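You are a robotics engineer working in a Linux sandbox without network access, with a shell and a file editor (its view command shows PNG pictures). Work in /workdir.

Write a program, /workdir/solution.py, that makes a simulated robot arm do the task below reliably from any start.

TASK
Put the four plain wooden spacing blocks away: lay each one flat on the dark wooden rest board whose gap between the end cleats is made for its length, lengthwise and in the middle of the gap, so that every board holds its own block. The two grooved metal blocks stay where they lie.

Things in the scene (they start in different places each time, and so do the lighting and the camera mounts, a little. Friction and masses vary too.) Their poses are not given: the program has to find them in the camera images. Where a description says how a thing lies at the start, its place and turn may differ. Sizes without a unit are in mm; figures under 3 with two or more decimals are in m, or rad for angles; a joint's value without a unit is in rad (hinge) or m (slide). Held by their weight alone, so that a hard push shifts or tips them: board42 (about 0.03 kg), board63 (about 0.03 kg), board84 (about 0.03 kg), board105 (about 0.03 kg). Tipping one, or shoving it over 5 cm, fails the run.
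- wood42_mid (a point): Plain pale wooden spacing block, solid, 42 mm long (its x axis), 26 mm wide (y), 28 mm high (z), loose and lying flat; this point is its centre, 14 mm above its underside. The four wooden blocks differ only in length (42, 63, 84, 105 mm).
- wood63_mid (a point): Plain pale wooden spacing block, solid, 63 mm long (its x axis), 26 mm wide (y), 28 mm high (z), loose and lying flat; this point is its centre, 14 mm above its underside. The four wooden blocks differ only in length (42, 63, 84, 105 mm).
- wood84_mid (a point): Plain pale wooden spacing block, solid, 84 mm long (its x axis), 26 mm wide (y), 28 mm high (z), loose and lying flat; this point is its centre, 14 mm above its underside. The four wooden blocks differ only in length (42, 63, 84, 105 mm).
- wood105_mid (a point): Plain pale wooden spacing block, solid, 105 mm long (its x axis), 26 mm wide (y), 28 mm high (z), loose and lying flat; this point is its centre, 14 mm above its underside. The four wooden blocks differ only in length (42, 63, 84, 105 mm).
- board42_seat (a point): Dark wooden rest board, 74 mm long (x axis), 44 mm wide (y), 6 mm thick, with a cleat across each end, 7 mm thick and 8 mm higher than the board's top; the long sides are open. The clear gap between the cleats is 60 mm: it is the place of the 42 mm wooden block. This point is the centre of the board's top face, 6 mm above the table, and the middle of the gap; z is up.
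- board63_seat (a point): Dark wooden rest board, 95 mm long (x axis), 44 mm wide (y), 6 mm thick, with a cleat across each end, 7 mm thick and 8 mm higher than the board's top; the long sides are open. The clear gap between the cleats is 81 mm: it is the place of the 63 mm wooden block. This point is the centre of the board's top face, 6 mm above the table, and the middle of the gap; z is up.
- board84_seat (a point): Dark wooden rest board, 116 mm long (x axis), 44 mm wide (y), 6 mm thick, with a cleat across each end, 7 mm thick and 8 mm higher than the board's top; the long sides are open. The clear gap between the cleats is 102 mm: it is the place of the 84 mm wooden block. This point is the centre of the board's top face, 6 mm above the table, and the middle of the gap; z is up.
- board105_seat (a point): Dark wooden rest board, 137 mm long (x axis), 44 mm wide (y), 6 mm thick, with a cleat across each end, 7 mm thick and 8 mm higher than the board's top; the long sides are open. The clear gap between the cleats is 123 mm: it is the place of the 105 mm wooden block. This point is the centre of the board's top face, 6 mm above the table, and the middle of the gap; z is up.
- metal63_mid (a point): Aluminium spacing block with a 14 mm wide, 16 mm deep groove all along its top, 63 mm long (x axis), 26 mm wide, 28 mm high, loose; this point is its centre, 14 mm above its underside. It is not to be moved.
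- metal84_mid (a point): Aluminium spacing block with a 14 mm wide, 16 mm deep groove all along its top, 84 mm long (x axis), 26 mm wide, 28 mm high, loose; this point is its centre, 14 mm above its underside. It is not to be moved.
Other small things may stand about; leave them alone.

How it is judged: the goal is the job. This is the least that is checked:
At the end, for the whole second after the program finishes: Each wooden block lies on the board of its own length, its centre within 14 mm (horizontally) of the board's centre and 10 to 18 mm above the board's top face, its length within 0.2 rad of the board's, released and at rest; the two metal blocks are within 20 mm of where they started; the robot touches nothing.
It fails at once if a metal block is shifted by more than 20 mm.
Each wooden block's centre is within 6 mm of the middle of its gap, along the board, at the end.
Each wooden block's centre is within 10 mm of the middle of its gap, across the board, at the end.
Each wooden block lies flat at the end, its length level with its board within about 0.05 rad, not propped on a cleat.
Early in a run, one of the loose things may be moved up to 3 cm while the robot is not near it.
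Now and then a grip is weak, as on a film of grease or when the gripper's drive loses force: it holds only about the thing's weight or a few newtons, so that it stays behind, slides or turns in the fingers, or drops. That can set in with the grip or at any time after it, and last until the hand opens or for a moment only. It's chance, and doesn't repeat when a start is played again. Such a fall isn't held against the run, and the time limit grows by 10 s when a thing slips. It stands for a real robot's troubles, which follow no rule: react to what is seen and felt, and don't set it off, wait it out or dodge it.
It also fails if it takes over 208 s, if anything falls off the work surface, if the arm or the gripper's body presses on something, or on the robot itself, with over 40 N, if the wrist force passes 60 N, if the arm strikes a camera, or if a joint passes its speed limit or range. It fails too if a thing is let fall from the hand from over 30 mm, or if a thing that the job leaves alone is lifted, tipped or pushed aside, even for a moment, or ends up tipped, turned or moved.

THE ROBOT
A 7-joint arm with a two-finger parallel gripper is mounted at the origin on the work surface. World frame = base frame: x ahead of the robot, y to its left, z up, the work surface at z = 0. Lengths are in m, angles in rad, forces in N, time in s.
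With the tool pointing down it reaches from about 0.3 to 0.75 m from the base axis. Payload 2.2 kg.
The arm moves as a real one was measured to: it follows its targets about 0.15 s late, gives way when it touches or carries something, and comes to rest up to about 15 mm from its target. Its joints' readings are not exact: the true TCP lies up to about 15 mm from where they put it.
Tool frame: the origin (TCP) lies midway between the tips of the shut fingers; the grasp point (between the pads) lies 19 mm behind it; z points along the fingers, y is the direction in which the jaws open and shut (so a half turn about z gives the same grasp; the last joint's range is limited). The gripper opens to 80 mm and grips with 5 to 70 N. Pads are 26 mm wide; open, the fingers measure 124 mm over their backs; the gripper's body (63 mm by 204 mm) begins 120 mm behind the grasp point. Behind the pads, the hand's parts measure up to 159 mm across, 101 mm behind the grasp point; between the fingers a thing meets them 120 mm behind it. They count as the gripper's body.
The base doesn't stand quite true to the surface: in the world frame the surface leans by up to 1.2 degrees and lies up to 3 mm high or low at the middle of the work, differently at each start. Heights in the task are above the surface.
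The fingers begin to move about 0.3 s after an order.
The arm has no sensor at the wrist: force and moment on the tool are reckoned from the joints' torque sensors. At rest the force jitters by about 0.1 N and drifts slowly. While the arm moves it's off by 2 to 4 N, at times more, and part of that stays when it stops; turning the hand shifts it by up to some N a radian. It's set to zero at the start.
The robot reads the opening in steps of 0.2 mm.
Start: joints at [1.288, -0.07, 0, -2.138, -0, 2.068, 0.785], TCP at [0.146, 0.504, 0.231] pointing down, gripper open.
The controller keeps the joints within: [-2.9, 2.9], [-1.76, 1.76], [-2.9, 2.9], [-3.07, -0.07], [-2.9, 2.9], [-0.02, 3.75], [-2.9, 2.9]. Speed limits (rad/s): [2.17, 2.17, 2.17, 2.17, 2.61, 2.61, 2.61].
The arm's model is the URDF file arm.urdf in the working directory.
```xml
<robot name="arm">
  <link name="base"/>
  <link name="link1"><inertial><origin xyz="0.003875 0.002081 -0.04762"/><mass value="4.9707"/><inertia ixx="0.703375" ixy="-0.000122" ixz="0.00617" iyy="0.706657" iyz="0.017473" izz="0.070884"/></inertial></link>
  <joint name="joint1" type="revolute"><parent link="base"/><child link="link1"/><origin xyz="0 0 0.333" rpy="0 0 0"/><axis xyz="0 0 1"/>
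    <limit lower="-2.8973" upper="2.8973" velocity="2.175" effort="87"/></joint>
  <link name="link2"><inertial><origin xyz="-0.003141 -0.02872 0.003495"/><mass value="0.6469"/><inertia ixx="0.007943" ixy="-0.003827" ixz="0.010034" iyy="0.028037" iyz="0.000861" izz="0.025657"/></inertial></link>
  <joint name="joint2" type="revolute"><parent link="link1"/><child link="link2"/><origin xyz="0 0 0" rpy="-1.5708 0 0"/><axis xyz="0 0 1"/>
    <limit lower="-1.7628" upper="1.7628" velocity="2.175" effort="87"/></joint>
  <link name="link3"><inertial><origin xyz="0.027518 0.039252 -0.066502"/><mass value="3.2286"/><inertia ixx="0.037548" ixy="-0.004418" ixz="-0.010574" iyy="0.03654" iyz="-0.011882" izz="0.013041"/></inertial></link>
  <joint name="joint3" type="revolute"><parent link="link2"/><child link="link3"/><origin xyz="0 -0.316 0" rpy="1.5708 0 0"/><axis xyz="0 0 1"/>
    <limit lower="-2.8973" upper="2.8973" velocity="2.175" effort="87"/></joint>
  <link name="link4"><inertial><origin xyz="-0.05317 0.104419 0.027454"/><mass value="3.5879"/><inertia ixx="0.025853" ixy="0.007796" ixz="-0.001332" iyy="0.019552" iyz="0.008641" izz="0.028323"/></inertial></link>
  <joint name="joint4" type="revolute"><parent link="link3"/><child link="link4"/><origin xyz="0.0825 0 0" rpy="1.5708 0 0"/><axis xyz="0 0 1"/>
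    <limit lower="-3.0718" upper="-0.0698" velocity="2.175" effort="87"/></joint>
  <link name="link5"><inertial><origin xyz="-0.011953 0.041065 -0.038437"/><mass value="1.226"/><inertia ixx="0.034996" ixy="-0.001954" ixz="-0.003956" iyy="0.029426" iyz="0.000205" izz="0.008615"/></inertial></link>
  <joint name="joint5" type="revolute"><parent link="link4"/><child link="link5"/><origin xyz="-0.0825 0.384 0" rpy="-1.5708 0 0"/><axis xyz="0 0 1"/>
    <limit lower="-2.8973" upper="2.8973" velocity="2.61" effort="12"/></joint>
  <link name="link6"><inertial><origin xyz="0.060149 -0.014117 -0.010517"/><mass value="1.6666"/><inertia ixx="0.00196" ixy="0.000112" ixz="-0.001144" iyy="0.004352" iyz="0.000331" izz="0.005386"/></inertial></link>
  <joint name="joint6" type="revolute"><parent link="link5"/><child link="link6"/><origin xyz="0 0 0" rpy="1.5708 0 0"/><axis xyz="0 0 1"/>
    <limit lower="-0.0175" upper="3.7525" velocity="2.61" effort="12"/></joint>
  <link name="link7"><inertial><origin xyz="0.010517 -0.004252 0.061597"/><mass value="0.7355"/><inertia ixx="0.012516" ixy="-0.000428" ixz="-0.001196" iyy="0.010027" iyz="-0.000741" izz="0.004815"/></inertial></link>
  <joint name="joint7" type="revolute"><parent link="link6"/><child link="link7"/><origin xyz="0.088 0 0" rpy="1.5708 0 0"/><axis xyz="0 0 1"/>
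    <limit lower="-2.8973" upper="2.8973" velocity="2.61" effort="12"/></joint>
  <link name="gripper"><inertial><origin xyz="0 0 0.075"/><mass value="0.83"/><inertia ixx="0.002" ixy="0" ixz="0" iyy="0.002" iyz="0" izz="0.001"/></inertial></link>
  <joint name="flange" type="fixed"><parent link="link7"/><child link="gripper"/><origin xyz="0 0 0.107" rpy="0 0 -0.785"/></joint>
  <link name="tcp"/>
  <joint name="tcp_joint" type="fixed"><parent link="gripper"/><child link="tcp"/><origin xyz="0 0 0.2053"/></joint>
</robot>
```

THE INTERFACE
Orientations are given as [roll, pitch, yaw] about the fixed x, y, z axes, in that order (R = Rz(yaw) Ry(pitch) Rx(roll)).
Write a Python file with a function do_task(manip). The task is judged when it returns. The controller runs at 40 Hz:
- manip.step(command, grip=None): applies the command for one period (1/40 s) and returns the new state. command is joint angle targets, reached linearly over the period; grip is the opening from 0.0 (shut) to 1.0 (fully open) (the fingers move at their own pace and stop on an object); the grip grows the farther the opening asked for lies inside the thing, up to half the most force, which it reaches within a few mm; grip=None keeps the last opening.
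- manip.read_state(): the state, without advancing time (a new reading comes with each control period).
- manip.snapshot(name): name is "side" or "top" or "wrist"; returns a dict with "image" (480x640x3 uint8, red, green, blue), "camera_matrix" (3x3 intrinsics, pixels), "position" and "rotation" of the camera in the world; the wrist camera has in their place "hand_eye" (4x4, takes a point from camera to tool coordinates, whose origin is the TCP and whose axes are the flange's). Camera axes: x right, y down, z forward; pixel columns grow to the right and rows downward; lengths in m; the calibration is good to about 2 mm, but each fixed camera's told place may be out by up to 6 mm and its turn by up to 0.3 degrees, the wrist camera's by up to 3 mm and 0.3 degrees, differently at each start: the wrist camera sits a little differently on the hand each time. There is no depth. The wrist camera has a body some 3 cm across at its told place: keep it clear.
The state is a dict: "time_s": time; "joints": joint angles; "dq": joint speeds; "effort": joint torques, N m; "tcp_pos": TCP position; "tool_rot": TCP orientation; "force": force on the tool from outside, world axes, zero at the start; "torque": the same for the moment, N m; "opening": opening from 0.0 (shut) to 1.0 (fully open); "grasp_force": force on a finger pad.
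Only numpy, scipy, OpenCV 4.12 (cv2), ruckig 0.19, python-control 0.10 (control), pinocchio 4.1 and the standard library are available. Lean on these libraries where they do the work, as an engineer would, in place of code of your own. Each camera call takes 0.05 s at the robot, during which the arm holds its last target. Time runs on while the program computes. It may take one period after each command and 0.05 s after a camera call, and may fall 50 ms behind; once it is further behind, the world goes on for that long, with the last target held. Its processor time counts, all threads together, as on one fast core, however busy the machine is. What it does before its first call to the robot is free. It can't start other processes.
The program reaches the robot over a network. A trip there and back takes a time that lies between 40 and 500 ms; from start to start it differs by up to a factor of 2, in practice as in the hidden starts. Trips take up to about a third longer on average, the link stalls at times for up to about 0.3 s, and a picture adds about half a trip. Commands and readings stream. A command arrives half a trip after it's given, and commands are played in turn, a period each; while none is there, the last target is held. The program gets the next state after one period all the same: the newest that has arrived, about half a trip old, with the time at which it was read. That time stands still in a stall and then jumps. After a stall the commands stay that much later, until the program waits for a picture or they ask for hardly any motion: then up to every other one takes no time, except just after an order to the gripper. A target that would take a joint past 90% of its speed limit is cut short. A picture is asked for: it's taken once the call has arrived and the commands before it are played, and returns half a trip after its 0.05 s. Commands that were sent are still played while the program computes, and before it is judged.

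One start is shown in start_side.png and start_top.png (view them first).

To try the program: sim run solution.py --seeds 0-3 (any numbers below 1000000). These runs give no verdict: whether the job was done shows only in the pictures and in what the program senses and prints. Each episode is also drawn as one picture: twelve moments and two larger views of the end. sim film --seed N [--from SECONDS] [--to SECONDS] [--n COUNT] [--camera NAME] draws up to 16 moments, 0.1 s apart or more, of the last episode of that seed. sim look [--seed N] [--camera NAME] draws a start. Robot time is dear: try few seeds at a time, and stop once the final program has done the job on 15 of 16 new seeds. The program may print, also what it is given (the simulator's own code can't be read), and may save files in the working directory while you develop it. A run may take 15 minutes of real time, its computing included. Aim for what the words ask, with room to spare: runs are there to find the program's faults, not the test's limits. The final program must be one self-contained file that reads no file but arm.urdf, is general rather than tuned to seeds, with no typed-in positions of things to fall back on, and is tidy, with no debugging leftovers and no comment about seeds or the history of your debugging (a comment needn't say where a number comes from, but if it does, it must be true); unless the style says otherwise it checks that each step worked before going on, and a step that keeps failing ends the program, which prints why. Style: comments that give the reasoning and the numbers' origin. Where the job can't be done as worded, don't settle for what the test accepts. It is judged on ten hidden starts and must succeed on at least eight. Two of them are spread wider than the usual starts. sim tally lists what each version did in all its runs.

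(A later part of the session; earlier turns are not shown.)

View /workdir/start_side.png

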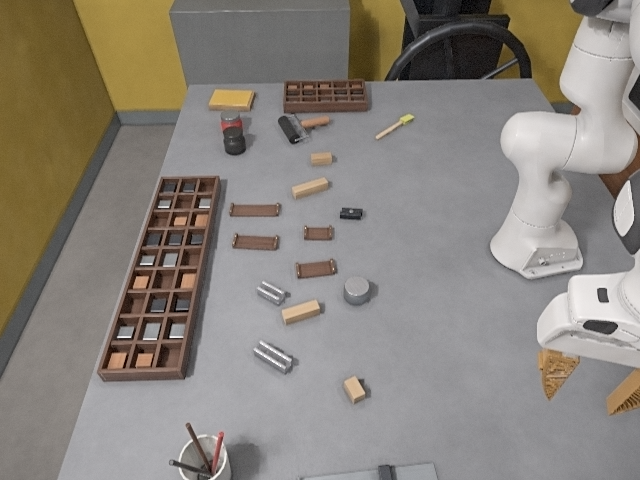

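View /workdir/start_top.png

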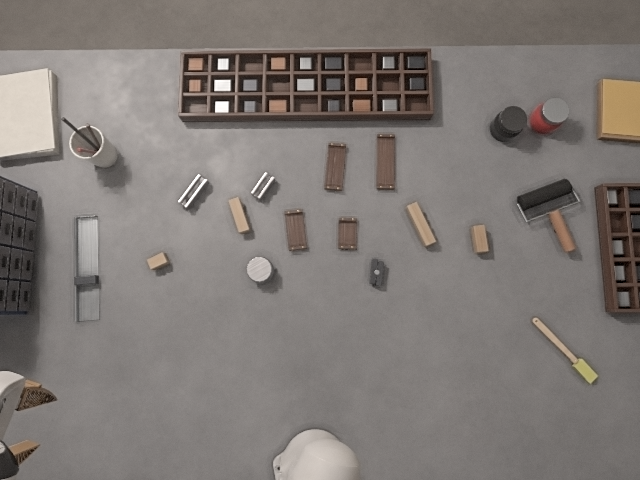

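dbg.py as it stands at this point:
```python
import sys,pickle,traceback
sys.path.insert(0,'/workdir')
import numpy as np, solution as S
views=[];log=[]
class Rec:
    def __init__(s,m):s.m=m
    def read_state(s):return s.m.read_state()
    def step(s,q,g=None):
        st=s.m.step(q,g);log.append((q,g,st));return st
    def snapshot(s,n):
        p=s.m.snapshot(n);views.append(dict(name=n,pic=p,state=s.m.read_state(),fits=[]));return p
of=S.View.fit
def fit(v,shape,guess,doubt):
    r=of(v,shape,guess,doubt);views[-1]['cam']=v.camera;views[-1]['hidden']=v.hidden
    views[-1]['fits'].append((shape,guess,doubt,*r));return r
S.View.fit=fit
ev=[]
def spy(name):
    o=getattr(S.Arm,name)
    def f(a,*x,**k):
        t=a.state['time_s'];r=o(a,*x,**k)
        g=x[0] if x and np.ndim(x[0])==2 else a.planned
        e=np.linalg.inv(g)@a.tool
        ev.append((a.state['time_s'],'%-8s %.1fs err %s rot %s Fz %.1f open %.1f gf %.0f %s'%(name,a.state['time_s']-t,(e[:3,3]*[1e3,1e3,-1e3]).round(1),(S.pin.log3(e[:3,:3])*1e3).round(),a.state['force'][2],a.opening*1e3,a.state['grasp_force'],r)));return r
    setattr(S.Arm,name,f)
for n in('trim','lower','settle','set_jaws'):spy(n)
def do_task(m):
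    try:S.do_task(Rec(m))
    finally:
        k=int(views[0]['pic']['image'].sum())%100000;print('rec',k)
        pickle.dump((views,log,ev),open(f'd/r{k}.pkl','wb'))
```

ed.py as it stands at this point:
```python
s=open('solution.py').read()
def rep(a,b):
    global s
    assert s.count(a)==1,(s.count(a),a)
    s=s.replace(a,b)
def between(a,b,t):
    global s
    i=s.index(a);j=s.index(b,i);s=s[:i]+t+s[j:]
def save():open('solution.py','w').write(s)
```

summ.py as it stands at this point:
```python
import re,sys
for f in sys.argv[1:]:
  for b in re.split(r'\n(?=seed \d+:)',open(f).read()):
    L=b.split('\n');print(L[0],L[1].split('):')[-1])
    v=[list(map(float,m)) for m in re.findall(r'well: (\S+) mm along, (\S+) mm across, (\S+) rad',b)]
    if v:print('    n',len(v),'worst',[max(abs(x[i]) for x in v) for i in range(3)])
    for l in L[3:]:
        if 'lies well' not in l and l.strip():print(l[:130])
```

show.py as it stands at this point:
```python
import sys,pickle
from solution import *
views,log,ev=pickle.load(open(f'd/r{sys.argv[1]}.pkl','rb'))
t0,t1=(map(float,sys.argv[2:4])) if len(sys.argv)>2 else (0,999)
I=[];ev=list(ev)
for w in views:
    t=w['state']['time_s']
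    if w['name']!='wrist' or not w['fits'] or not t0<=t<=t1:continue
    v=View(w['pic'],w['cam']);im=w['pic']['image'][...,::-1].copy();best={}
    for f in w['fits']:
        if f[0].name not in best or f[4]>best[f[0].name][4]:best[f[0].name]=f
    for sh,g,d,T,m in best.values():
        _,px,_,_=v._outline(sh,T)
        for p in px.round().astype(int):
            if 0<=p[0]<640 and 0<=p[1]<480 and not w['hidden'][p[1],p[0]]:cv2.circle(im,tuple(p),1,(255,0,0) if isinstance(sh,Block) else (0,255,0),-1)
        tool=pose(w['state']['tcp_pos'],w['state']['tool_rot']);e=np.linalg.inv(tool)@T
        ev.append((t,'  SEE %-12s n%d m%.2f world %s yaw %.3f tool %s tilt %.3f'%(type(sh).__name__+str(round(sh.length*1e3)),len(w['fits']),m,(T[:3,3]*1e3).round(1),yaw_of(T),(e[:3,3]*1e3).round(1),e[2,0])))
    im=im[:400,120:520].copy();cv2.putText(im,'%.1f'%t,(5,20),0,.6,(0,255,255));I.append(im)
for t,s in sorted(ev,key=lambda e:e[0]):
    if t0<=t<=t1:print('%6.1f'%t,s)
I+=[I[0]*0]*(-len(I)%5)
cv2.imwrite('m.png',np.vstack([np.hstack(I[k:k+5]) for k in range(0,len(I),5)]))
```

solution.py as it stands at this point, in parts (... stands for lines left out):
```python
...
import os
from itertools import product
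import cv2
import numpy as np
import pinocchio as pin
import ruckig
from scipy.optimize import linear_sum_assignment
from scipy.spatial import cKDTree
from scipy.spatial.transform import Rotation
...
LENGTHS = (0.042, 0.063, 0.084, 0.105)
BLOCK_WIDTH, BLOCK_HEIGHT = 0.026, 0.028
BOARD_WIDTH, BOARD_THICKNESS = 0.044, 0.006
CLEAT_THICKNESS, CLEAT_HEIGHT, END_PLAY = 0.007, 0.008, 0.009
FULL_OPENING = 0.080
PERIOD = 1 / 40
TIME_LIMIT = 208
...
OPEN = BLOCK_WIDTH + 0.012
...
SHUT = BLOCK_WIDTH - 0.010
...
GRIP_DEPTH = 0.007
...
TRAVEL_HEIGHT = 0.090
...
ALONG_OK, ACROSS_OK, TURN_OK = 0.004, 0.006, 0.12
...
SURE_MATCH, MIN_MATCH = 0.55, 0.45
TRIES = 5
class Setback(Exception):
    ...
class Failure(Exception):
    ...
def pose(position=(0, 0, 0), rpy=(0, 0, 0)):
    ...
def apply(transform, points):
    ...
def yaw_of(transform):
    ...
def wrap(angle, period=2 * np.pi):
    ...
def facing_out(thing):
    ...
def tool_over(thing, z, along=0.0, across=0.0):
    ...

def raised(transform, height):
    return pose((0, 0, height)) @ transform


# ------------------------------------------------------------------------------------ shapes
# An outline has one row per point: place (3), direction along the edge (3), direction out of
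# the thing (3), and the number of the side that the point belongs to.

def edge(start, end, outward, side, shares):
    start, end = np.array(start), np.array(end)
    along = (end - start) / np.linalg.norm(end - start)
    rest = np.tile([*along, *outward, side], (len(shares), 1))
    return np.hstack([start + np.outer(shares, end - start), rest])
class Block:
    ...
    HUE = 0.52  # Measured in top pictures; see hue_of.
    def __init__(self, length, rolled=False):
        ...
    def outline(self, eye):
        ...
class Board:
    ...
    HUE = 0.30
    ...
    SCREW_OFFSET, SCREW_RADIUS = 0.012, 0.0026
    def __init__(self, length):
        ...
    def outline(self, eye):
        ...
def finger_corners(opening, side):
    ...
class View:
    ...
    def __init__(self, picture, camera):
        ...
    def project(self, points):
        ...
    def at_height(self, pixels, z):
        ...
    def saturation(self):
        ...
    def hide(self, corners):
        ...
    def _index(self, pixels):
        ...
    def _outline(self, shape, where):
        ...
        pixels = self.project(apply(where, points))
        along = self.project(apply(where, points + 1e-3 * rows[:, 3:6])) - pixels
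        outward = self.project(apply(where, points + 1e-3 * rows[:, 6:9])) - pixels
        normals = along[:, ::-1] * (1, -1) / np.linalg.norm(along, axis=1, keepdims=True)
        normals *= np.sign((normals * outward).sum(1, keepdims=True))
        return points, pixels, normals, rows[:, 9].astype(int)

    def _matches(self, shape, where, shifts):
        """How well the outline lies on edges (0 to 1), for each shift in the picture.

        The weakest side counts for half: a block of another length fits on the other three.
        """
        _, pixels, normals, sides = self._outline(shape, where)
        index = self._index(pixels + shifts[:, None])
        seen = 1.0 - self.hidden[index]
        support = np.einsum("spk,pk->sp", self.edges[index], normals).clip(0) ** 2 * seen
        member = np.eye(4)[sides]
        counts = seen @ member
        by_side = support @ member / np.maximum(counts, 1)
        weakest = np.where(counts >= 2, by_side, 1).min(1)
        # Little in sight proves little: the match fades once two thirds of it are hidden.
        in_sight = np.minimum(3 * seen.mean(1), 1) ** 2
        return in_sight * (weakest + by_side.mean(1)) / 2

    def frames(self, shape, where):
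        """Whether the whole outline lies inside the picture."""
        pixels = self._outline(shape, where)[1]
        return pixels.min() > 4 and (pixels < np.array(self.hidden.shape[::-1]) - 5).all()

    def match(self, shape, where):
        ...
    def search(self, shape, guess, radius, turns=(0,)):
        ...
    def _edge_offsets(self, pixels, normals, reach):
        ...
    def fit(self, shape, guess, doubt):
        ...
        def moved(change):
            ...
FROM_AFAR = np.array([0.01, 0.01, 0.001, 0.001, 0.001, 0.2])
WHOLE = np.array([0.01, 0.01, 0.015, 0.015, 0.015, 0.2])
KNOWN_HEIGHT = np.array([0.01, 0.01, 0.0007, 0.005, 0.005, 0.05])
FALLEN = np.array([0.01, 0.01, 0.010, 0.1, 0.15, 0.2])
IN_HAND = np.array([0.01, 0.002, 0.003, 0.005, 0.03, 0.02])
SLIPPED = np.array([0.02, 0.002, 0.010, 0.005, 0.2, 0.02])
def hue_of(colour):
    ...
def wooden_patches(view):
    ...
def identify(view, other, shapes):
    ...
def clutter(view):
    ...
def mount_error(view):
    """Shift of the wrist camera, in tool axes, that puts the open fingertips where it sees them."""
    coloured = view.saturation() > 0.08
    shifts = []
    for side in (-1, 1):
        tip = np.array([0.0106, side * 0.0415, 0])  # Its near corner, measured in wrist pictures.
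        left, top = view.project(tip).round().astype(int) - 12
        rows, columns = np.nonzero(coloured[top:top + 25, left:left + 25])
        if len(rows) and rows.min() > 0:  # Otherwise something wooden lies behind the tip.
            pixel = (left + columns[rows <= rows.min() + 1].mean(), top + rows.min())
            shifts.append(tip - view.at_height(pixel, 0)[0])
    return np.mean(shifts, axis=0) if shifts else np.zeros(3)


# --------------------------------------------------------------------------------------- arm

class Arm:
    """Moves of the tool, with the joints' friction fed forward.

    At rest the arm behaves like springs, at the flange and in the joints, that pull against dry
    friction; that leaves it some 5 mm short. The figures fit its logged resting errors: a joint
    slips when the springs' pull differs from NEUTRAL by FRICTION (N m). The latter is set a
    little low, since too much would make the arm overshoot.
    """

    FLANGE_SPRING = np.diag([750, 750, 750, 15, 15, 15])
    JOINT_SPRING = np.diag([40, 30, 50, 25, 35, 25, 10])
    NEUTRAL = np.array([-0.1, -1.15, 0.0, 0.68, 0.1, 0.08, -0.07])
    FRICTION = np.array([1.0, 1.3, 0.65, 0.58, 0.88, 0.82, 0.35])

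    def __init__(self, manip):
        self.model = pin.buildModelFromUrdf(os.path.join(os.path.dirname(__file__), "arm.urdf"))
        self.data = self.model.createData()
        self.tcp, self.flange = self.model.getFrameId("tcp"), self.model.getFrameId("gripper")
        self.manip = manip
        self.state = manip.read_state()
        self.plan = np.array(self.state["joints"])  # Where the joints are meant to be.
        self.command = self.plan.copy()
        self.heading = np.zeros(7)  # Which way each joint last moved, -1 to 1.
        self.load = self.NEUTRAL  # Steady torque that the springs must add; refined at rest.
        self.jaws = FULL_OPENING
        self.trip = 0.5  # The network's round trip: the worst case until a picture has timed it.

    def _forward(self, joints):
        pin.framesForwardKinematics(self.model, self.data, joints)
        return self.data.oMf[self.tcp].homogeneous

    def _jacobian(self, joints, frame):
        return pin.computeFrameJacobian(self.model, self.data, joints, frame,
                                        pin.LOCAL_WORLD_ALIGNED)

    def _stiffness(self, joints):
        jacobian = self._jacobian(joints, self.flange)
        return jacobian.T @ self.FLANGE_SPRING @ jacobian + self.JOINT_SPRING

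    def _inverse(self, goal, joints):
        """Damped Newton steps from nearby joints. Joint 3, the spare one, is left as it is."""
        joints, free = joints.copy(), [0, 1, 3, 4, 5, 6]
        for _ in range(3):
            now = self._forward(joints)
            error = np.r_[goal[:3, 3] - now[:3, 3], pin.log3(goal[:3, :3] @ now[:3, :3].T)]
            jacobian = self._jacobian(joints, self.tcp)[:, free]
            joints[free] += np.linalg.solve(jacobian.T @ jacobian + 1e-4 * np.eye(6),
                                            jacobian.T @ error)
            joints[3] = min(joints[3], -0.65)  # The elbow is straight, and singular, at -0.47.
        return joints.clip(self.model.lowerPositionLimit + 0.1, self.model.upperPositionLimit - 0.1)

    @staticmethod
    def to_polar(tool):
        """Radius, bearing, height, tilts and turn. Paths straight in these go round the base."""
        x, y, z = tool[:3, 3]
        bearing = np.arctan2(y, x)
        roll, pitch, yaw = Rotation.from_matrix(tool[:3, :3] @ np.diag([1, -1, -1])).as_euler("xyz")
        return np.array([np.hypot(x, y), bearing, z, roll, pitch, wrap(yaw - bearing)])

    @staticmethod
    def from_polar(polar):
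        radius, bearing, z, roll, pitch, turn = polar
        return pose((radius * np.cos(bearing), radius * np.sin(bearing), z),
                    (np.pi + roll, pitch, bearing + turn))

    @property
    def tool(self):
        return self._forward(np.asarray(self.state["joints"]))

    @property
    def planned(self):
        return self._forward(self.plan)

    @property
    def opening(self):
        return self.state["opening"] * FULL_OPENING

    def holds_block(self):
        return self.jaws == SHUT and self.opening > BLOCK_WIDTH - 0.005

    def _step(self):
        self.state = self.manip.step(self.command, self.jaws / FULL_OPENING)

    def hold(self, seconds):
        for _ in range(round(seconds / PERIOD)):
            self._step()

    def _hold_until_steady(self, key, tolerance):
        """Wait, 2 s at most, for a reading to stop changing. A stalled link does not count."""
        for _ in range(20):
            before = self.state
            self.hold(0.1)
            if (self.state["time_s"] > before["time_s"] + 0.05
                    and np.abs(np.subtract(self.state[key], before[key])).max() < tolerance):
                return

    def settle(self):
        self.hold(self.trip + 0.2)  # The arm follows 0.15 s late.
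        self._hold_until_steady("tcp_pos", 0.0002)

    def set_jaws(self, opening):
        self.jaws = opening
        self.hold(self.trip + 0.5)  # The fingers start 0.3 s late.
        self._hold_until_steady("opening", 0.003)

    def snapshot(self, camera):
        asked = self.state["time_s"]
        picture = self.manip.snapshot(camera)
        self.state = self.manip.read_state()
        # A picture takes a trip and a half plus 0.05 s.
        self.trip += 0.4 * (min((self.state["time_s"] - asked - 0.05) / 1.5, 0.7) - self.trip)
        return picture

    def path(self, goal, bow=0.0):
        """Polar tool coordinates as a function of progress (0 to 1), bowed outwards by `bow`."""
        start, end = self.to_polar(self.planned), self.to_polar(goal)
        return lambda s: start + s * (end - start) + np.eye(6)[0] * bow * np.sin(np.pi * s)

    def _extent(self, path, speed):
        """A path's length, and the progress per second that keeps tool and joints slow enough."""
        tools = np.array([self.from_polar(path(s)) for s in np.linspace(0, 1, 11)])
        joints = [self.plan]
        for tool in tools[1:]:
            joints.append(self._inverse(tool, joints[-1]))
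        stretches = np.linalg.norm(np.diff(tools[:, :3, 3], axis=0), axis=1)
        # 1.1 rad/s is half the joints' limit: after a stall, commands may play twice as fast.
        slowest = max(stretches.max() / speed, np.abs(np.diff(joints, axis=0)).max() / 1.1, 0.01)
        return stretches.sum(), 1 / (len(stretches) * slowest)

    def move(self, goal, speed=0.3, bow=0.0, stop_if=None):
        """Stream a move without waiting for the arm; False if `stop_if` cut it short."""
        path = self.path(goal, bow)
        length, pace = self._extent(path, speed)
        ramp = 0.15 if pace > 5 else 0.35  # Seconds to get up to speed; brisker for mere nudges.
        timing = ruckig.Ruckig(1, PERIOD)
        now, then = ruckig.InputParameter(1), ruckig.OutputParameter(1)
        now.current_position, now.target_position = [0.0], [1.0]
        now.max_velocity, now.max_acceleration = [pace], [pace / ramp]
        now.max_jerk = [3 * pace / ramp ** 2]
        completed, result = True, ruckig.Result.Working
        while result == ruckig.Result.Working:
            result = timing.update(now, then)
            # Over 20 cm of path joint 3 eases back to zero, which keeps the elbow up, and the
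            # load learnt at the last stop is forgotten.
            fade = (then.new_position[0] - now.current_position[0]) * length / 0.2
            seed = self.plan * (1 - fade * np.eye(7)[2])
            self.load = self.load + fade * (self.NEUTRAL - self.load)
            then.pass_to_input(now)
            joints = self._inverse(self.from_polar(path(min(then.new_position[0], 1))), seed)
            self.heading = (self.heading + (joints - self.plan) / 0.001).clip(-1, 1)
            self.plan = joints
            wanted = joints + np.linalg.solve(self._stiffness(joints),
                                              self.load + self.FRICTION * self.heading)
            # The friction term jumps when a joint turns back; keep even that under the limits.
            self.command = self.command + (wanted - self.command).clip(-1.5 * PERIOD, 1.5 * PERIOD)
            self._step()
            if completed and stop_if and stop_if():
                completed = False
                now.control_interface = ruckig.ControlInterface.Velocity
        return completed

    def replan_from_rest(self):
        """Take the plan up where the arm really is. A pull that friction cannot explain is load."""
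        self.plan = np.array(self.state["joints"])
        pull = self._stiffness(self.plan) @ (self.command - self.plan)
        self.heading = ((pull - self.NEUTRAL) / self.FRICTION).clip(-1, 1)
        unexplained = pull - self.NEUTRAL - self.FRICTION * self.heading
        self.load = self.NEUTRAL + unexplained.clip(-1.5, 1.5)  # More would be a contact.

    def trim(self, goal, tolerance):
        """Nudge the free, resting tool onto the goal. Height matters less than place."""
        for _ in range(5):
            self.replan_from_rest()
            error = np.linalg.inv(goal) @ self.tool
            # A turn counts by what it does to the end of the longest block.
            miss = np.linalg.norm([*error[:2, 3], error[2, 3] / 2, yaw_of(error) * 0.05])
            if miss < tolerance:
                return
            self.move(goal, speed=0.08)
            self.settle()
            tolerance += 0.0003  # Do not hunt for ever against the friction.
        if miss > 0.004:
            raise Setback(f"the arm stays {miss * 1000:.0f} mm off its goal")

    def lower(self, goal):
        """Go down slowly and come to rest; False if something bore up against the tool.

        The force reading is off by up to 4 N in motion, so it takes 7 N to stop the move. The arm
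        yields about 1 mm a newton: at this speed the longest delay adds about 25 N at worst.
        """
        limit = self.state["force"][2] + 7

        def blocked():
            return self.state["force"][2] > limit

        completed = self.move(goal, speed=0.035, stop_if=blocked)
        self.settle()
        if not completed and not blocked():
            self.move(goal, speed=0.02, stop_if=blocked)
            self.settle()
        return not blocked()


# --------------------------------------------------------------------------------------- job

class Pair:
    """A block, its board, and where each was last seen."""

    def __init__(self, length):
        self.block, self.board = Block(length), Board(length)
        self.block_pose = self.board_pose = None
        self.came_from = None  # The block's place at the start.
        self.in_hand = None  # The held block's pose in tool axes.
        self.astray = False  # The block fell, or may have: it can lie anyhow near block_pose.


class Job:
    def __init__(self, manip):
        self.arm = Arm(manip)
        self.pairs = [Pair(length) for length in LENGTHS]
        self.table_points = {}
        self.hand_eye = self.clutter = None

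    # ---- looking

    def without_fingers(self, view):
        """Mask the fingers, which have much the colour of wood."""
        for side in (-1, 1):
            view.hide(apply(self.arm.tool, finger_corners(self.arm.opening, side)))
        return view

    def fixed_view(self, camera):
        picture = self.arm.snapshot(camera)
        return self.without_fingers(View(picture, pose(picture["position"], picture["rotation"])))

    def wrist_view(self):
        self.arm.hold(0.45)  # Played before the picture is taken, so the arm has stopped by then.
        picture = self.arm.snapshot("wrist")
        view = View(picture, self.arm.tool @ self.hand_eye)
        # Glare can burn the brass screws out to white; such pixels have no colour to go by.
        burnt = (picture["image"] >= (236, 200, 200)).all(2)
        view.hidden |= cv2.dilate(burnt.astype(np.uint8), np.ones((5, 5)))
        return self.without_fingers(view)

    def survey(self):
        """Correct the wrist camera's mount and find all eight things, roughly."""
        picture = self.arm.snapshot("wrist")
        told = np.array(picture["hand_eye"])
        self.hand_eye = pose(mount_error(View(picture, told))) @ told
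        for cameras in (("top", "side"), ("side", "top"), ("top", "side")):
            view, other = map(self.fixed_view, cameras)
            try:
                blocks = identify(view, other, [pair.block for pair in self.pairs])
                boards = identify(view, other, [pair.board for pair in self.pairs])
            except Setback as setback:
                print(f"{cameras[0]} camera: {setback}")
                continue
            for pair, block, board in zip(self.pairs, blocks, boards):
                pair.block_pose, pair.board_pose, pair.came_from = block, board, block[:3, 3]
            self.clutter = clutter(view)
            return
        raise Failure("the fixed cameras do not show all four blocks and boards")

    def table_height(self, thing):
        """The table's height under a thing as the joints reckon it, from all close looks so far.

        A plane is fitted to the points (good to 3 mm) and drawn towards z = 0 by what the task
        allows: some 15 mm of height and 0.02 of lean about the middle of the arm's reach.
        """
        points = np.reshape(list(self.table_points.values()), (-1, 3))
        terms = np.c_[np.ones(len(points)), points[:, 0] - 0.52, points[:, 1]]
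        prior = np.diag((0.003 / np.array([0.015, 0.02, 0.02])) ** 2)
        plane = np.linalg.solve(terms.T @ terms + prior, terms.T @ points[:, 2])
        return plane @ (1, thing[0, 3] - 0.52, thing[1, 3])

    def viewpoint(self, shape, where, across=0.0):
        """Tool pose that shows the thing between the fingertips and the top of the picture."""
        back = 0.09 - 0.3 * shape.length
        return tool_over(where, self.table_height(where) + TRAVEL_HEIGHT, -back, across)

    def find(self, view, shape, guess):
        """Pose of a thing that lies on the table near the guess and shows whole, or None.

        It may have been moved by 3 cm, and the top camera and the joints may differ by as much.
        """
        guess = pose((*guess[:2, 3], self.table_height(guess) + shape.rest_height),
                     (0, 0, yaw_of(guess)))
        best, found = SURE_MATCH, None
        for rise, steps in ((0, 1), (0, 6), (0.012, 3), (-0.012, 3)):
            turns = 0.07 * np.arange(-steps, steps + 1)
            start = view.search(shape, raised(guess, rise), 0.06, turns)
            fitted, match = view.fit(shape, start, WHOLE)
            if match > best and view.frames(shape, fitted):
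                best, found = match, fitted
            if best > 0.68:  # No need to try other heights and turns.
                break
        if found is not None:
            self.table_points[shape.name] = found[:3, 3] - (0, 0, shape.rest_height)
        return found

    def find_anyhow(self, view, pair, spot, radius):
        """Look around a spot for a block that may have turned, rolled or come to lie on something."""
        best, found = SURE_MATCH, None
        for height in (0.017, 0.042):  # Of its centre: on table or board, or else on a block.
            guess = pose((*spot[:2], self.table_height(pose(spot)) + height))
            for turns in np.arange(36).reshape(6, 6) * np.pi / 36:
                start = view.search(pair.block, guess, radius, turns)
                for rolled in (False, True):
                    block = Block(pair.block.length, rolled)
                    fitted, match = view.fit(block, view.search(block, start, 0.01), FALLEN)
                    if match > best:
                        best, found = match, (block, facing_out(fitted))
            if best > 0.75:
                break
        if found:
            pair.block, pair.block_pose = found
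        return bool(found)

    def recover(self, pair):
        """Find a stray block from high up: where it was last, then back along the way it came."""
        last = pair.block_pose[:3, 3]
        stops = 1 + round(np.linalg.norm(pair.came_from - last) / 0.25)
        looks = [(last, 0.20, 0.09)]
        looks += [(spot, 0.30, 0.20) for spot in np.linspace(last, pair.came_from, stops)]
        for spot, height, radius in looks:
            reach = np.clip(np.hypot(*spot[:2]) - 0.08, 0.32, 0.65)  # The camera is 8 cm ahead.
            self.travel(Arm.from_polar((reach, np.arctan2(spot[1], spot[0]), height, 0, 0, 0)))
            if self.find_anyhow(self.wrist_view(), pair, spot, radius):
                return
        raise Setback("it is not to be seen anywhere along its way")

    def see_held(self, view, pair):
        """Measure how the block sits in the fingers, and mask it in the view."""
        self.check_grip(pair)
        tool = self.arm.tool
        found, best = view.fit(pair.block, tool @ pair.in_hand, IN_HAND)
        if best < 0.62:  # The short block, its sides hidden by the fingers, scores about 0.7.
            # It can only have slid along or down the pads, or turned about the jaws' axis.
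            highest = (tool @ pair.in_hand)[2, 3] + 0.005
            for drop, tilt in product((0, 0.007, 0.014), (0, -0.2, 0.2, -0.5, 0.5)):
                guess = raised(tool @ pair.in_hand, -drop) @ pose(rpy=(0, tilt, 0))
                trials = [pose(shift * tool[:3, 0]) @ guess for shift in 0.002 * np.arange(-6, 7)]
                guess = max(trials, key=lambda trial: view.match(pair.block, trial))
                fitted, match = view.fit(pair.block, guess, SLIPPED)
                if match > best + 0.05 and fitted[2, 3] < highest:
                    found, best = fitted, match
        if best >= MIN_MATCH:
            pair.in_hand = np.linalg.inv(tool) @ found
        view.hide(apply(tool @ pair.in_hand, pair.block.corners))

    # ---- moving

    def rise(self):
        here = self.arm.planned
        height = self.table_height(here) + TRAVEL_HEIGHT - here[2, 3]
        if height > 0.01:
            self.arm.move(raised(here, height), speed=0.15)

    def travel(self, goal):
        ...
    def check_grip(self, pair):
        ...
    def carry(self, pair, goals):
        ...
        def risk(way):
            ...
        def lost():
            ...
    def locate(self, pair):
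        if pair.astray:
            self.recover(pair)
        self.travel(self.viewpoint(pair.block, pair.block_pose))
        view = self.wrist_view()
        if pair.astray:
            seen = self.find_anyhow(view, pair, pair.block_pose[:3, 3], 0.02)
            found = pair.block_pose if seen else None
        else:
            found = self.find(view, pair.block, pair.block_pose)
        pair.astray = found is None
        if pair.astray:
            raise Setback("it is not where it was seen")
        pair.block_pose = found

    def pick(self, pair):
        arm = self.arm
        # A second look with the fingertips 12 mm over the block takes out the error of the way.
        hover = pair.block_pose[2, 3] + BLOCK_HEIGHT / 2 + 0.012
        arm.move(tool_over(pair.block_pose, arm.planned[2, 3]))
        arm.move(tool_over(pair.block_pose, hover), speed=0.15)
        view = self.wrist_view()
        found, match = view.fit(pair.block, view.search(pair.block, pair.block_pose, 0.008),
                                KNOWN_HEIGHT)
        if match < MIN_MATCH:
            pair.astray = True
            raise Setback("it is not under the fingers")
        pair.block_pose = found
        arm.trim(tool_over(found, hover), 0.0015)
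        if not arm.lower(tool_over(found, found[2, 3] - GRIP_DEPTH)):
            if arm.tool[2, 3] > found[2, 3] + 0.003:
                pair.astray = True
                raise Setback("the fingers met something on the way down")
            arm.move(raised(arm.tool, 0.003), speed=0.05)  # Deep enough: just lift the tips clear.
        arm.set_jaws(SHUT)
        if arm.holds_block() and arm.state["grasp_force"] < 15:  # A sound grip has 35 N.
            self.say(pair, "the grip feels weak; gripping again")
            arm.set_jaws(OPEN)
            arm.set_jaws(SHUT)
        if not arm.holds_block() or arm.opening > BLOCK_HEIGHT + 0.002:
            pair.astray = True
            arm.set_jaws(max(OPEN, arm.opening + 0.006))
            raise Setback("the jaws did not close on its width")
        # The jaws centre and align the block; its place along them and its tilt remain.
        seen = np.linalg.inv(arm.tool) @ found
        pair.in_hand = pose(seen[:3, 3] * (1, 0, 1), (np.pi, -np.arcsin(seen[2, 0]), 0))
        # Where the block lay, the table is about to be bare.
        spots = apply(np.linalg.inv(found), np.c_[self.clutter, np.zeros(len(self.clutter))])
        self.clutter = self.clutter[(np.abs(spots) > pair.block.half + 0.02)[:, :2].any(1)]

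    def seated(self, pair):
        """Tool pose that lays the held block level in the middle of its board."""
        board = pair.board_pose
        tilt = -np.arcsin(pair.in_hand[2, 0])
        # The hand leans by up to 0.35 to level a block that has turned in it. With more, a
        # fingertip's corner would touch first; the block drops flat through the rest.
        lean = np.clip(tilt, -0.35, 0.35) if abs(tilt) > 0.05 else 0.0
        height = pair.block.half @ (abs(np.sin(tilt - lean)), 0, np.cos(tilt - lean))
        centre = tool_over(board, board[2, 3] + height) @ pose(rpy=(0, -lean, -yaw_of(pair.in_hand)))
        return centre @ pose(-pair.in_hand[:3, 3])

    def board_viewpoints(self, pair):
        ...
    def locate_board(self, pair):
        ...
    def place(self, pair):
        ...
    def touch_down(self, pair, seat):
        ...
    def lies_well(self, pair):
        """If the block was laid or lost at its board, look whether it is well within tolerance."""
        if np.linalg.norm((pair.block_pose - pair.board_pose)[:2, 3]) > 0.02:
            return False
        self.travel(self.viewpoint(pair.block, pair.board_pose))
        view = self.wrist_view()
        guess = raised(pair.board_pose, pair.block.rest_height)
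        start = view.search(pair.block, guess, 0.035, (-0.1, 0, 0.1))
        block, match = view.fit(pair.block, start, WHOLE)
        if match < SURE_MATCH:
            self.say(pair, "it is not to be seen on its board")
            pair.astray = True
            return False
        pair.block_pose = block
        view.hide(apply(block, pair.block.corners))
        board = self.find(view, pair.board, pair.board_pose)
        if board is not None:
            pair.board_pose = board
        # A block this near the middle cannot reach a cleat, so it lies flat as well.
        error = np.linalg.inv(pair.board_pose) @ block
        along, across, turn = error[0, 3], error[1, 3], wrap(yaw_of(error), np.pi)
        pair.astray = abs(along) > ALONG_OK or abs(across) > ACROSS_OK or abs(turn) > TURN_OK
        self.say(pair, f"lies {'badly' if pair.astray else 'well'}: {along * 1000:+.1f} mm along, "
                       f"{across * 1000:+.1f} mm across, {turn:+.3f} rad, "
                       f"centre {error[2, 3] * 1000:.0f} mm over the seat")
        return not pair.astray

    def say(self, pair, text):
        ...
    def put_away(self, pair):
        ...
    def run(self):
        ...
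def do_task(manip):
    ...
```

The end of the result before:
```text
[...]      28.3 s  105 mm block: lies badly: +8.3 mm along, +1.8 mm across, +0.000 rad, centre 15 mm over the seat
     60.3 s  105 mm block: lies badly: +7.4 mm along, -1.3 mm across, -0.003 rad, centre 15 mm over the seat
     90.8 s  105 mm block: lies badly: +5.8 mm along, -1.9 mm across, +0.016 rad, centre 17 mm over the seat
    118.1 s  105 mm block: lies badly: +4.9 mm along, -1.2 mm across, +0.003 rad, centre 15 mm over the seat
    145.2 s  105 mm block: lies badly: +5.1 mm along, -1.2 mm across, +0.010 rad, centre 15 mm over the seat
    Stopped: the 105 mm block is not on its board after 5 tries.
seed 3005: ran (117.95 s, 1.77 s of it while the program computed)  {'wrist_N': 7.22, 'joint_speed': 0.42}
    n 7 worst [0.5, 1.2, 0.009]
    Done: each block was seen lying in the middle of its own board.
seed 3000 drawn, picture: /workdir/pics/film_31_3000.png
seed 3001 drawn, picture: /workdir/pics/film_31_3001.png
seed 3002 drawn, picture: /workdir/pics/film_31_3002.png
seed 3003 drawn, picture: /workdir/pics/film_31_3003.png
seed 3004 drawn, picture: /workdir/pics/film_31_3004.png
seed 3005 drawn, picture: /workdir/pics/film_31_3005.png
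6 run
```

```bash
cd /workdir; cat > dbg4.py <<'E'
import sys;sys.path.insert(0,'/workdir')
import dbg,solution as S
from dbg import do_task
S.TRIES=1
E
sed -i "s/ and not w\['hidden'\]\[p\[1\],p\[0\]\]:/ and (isinstance(sh,Block) or not w['hidden'][p[1],p[0]]):/; s/im\[:400,120:520\]/im[:440,120:520]/" show.py
sim run dbg4.py --seeds 3004 | tee d/x.txt; python3 show.py $(grep rec d/x.txt | awk '{print $2}')
```

View /workdir/m.png

```text
seed 3004: ran (30.65 s, 0.74 s of it while the program computed)
  peaks (forces smoothed over 0.04 s; joint_speed as a share of its limit): {'wrist_N': 4.46, 'joint_speed': 0.4}
  printed:
     28.2 s  105 mm block: lies badly: +8.7 mm along, +2.2 mm across, -0.004 rad, centre 15 mm over the seat
    Stopped: the 105 mm block is not on its board after 1 tries.
    rec 65100
seed 3004 drawn, picture: /workdir/pics/film_32_3004.png
1 run
   6.3   SEE Block105     n1 m0.96 world [651.4  37.6  19.6] yaw 0.983 tool [49.5  3.7 70.7] tilt 0.000
   8.6   SEE Block105     n1 m0.94 world [652.   37.6  19.5] yaw 0.984 tool [ 0.1  0.9 23.9] tilt -0.004
   9.6 settle   0.7s err [0.2 0.8 0.2] rot [-2.  1.  1.] Fz 0.1 open 38.0 gf 0 None
   9.6 trim     1.0s err [0.2 0.8 0.2] rot [-2.  1.  1.] Fz 0.1 open 38.0 gf 0 None
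  11.7 settle   0.7s err [-0.9 -0.5  0.6] rot [ 0. -1.  0.] Fz 1.3 open 38.0 gf 0 None
  11.7 lower    2.1s err [-0.9 -0.5  0.6] rot [ 0. -1.  0.] Fz 1.3 open 38.0 gf 0 True
  12.7 set_jaws 1.0s err [-0.8 -0.3  0.7] rot [-0. -1.  0.] Fz 2.4 open 23.8 gf 35 None
  17.1   SEE Block105     n17 m0.94 world [ 481.6 -351.8   97.2] yaw -0.025 tool [-4.8 -0.4 -2.7] tilt -0.093
  17.1   SEE Board137     n17 m0.78 world [ 548.8 -448.9   14.7] yaw 0.007 tool [64.5 95.2 79.8] tilt 0.003
  20.5 trim     0.0s err [ 0.9 -1.  -2.3] rot [ 0. 18. -1.] Fz -0.3 open 23.8 gf 35 None
  20.5   SEE Block105     n2 m0.88 world [ 549.4 -447.8   48.2] yaw 0.008 tool [-4.8 -0.5 -3.1] tilt -0.105
  20.5   SEE Board137     n2 m0.41 world [ 541.1 -450.6   14.6] yaw 0.018 tool [-10.2   2.2  31. ] tilt -0.084
  22.2 settle   0.8s err [-0.2 -1.   0.3] rot [-1.  1. -0.] Fz -1.1 open 23.8 gf 35 None
  22.2 lower    1.7s err [-0.2 -1.   0.3] rot [-1.  1. -0.] Fz -1.1 open 23.8 gf 35 True
  22.2 trim     0.0s err [-0.2 -1.   0.3] rot [-1.  1. -0.] Fz -1.1 open 23.8 gf 35 None
  23.8 settle   0.7s err [-0.8 -0.7  5.5] rot [-1. -1. -1.] Fz 4.7 open 23.8 gf 35 None
  25.2 set_jaws 1.1s err [-0.3 -0.4  2.5] rot [-1. -0. -1.] Fz 1.2 open 38.0 gf 0 None
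  28.2   SEE Block105     n2 m0.72 world [ 554.7 -447.5   27.7] yaw -0.000 tool [65.4 -3.6 70.4] tilt 0.001
  28.2   SEE Board137     n2 m0.80 world [ 546.  -449.8   12.4] yaw 0.004 tool [56.7 -1.3 85.7] tilt 0.003
  29.0 settle   0.8s err [-0.9  2.1 -0.1] rot [-1. -2.  2.] Fz 1.0 open 38.0 gf 0 None
```

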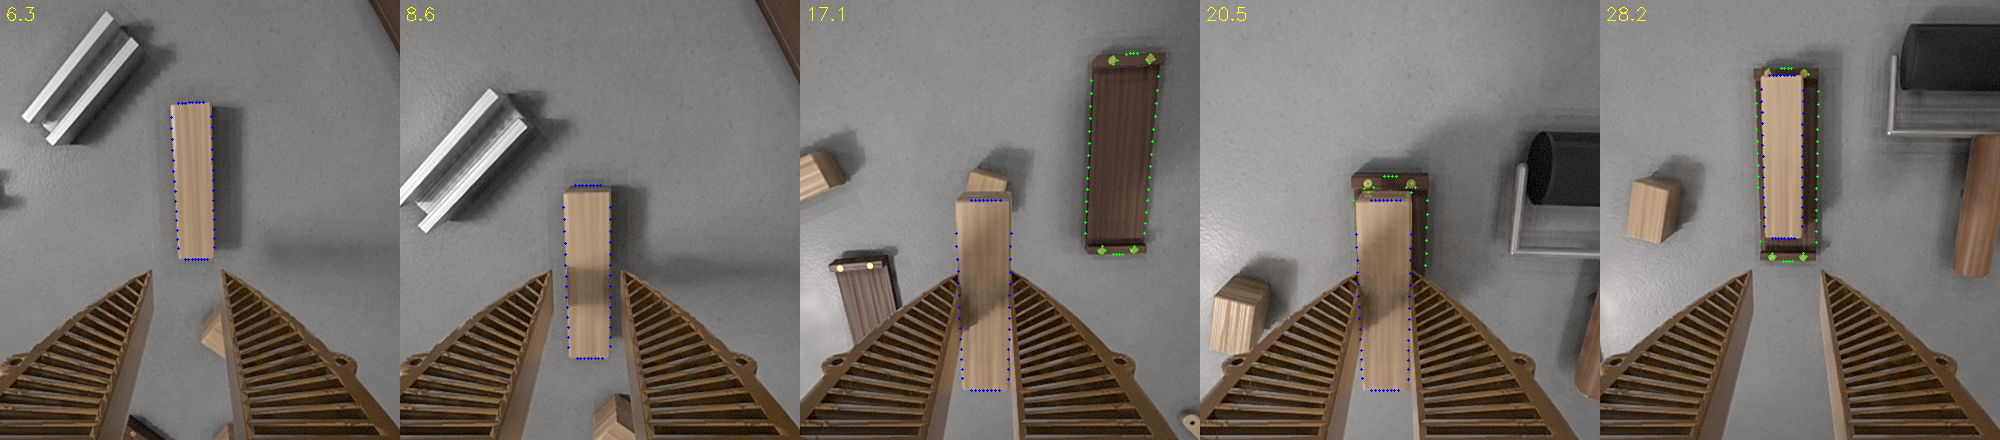

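```bash
cd /workdir; python3 - <<'E'
from ed import *
between("    def _matches(","    def frames(",'''    def _support(self, shape, where, shifts):
        """For each shift in the picture and each side: how well it lies on edges (0 to 1), and
        how many of its points are in sight. Also the share in sight of the whole outline."""
        _, pixels, normals, sides = self._outline(shape, where)
        index = self._index(pixels + shifts[:, None])
        seen = 1.0 - self.hidden[index]
        support = np.einsum("spk,pk->sp", self.edges[index], normals).clip(0) ** 2 * seen
        member = np.eye(4)[sides]
        counts = seen @ member
        return support @ member / np.maximum(counts, 1), counts, seen.mean(1)

    def _matches(self, shape, where, shifts):
        """How well the whole outline lies on edges (0 to 1), for each shift in the picture.

        The weakest side counts for half: a block of another length fits on the other three.
        """
        by_side, counts, in_sight = self._support(shape, where, shifts)
        weakest = np.where(counts >= 2, by_side, 1).min(1)
        # Little in sight proves little: the match fades once two thirds of it are hidden.
        return np.minimum(3 * in_sight, 1) ** 2 * (weakest + by_side.mean(1)) / 2

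    def rear_match(self, shape, where):
        """How well the end at -x alone lies on an edge."""
        return self._support(shape, where, np.zeros((1, 2)))[0][0, 2]

''')
rep("and the number of the side that the point belongs to.","and the side that the point belongs to (0 to 3 for -y, +y, -x, +x).")
between("    def see_held(","    # ---- moving",'''    def see_held(self, view, pair):
        """Check that the block sits in the fingers as before, or measure it anew; then mask it."""
        self.check_grip(pair)
        tool = self.arm.tool
        before = tool @ pair.in_hand
        # The rear end is the witness: it is a sharp top edge, seen so aslant that a slip of
        # 2 mm moves it. The shaded front end can vanish against wood behind it.
        if view.rear_match(pair.block, before) < 0.5:
            best = max(view.match(pair.block, before) + 0.1, SURE_MATCH)
            # It can only have slid along or down the pads, or turned about the jaws' axis.
            for drop, tilt in product((0, 0.005, 0.010, 0.015), (0, -0.2, 0.2, -0.5, 0.5)):
                guess = raised(before, -drop) @ pose(rpy=(0, tilt, 0))
                trials = [pose(shift * tool[:3, 0]) @ guess for shift in 0.002 * np.arange(-6, 7)]
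                guess = max(trials, key=lambda trial: view.match(pair.block, trial))
                fitted, match = view.fit(pair.block, guess, SLIPPED)
                if match > best and fitted[2, 3] < before[2, 3] + 0.005:
                    # A larger slip is believed only if it fits clearly better.
                    pair.in_hand, best = np.linalg.inv(tool) @ fitted, match + 0.05
            if not np.allclose(tool @ pair.in_hand, before):
                self.say(pair, "it has shifted in the fingers; allowing for that")
        view.hide(apply(tool @ pair.in_hand, pair.block.corners))

''')
rep('''        # Where the block lay, the table is about''','''        # A picture now, with nothing behind the block but what it lies on, refines that. A fit
        # that differs by more than the way down can explain has caught a wrong edge.
        view = self.wrist_view(wait=0)
        expected = arm.tool @ pair.in_hand
        fitted, match = view.fit(pair.block, expected, IN_HAND)
        if match > SURE_MATCH and np.linalg.norm((fitted - expected)[:3, 3]) < 0.005:
            pair.in_hand = np.linalg.inv(arm.tool) @ fitted
        # Where the block lay, the table is about''')
rep('''    def wrist_view(self):
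        self.arm.hold(0.45)  #''','''    def wrist_view(self, wait=0.45):
        self.arm.hold(wait)  #''')
rep('''        self.astray = False  #''','''        self.aim = np.zeros(2)  # Offset in the board's axes that cancels a miss that repeats.
        self.last_miss = np.full(2, np.inf)
        self.astray = False  #''')
rep('''        centre = tool_over(board, board[2, 3] + height) @ pose(rpy=(0, -lean, -yaw_of(pair.in_hand)))
        return centre @ pose(-pair.in_hand[:3, 3])''','''        centre = tool_over(board, board[2, 3] + height, *pair.aim)
        return centre @ pose(rpy=(0, -lean, -yaw_of(pair.in_hand))) @ pose(-pair.in_hand[:3, 3])''')
rep('''        return not pair.astray
''','''        if pair.astray:
            # The same miss twice is no accident, so aim against it.
            if np.linalg.norm(error[:2, 3] - pair.last_miss) < 0.004:
                pair.aim = (pair.aim - error[:2, 3]).clip(-0.007, 0.007)
            pair.last_miss = error[:2, 3]
        return not pair.astray
''')
save()
E
sim run dbg.py --seeds 3004,11 > d/x.txt; python3 summ.py d/x.txt; for r in $(grep rec d/x.txt | awk '{print $2}'); do python3 show.py $r | grep -A1 "set_jaws.*gf 35"; cp m.png m$r.png; python3 - $r <<'E'
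import sys,pickle
from solution import *
h=None
for w in pickle.load(open(f'd/r{sys.argv[1]}.pkl','rb'))[0][3:]:
    s=w['state'];tool=pose(s['tcp_pos'],s['tool_rot'])
    if s['grasp_force']<5:h=None;continue
    if h is None:
        f=w['fits'][0];sh=f[0];h=np.linalg.inv(tool)@f[3];print('\n',sh.name,((h-np.linalg.inv(tool)@f[1])[:3,3]*1e3).round(1),end=' ')
    print(View(w['pic'],w['cam']).rear_match(sh,tool@h).round(2),end=' ')
print()
E
done
```

```text
seed 3004: ran (123.37 s, 1.55 s of it while the program computed)  {'wrist_N': 6.75, 'joint_speed': 0.42}
    n 7 worst [0.5, 0.8, 0.024]
    Done: each block was seen lying in the middle of its own board.
    rec 65100
seed 11: ran (110.17 s, 1.76 s of it while the program computed)  {'wrist_N': 5.86, 'joint_speed': 0.43}
    n 7 worst [1.0, 1.3, 0.005]
    Done: each block was seen lying in the middle of its own board.
    rec 1670
seed 11 drawn, picture: /workdir/pics/film_34_11.png
seed 3004 drawn, picture: /workdir/pics/film_34_3004.png
2 run
  12.8 set_jaws 1.0s err [-0.8 -0.3  0.7] rot [-0. -1.  0.] Fz 2.7 open 23.8 gf 35 None
  13.4   SEE Block105     n1 m0.93 world [651.8  38.   19.4] yaw 0.988 tool [ 1.  -0.1 -6.2] tilt -0.006
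--
  39.4 set_jaws 1.0s err [-0.9 -0.3  0.6] rot [-0. -1.  0.] Fz 1.7 open 23.8 gf 35 None
  40.1   SEE Block42      n1 m0.69 world [ 521.3 -347.3   18.1] yaw -0.255 tool [-0.5 -0.  -4.1] tilt 0.006
--
  65.8 set_jaws 1.1s err [-1.   0.6  0.6] rot [ 0.  0. -0.] Fz 2.2 open 23.8 gf 35 None
  66.4   SEE Block84      n1 m0.89 world [ 539.4 -196.    17.7] yaw -1.201 tool [-0.8  0.4 -5.1] tilt -0.016
--
  92.4 set_jaws 1.0s err [-0.4  0.9  0.6] rot [1. 0. 0.] Fz 2.4 open 23.8 gf 35 None
  93.1   SEE Block63      n1 m0.87 world [601.3 -84.8  18.9] yaw -1.252 tool [-1.7  0.6 -4.1] tilt -0.005

 105 mm block [ 0.2 -0.1  0.1] 0.97 0.95 0.95 
 42 mm block [-1.4 -0.   2.3] 0.91 0.97 0.98 
 84 mm block [-1.8  0.4  1.3] 0.77 0.96 0.97 
 63 mm block [-2.1  0.6  2.3] 0.85 0.93 0.93 
  10.6 set_jaws 0.8s err [-0.9  1.4  0.3] rot [-1. -1.  0.] Fz 3.1 open 23.8 gf 35 None
  11.0   SEE Block42      n1 m0.72 world [400.  133.3   7.3] yaw -0.539 tool [-1.7 -0.  -3.4] tilt 0.009
--
  34.6 set_jaws 0.8s err [-0.1  0.2  0.3] rot [-0. -0.  0.] Fz 0.2 open 23.8 gf 35 None
  35.0   SEE Block63      n1 m0.95 world [629.6 218.7  10.9] yaw 1.757 tool [ 0.4 -0.3 -6.1] tilt -0.005
--
  60.8 set_jaws 0.8s err [-1.9  0.9  1. ] rot [-1. -2.  0.] Fz 2.5 open 23.8 gf 35 None
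  61.1   SEE Block105     n1 m0.94 world [ 678.7 -247.9   14.7] yaw -0.752 tool [ 0.6  0.2 -5.7] tilt -0.028
--
  85.1 set_jaws 0.9s err [-0.3 -0.2  0.6] rot [ 0. -1.  0.] Fz 3.5 open 23.8 gf 35 None
  85.4   SEE Block84      n1 m0.95 world [ 482.8 -329.5   12.2] yaw -0.266 tool [-0.1 -0.  -6.2] tilt -0.011

 42 mm block [-2.6  0.   3.3] 0.96 0.96 0.97 
 63 mm block [ 0.3 -0.3  0.6] 0.97 0.98 0.97 
 105 mm block [-1.2  0.2  0.3] 0.98 0.97 0.97 
 84 mm block [-0.4 -0.   0.3] 0.96 0.96 0.91
```

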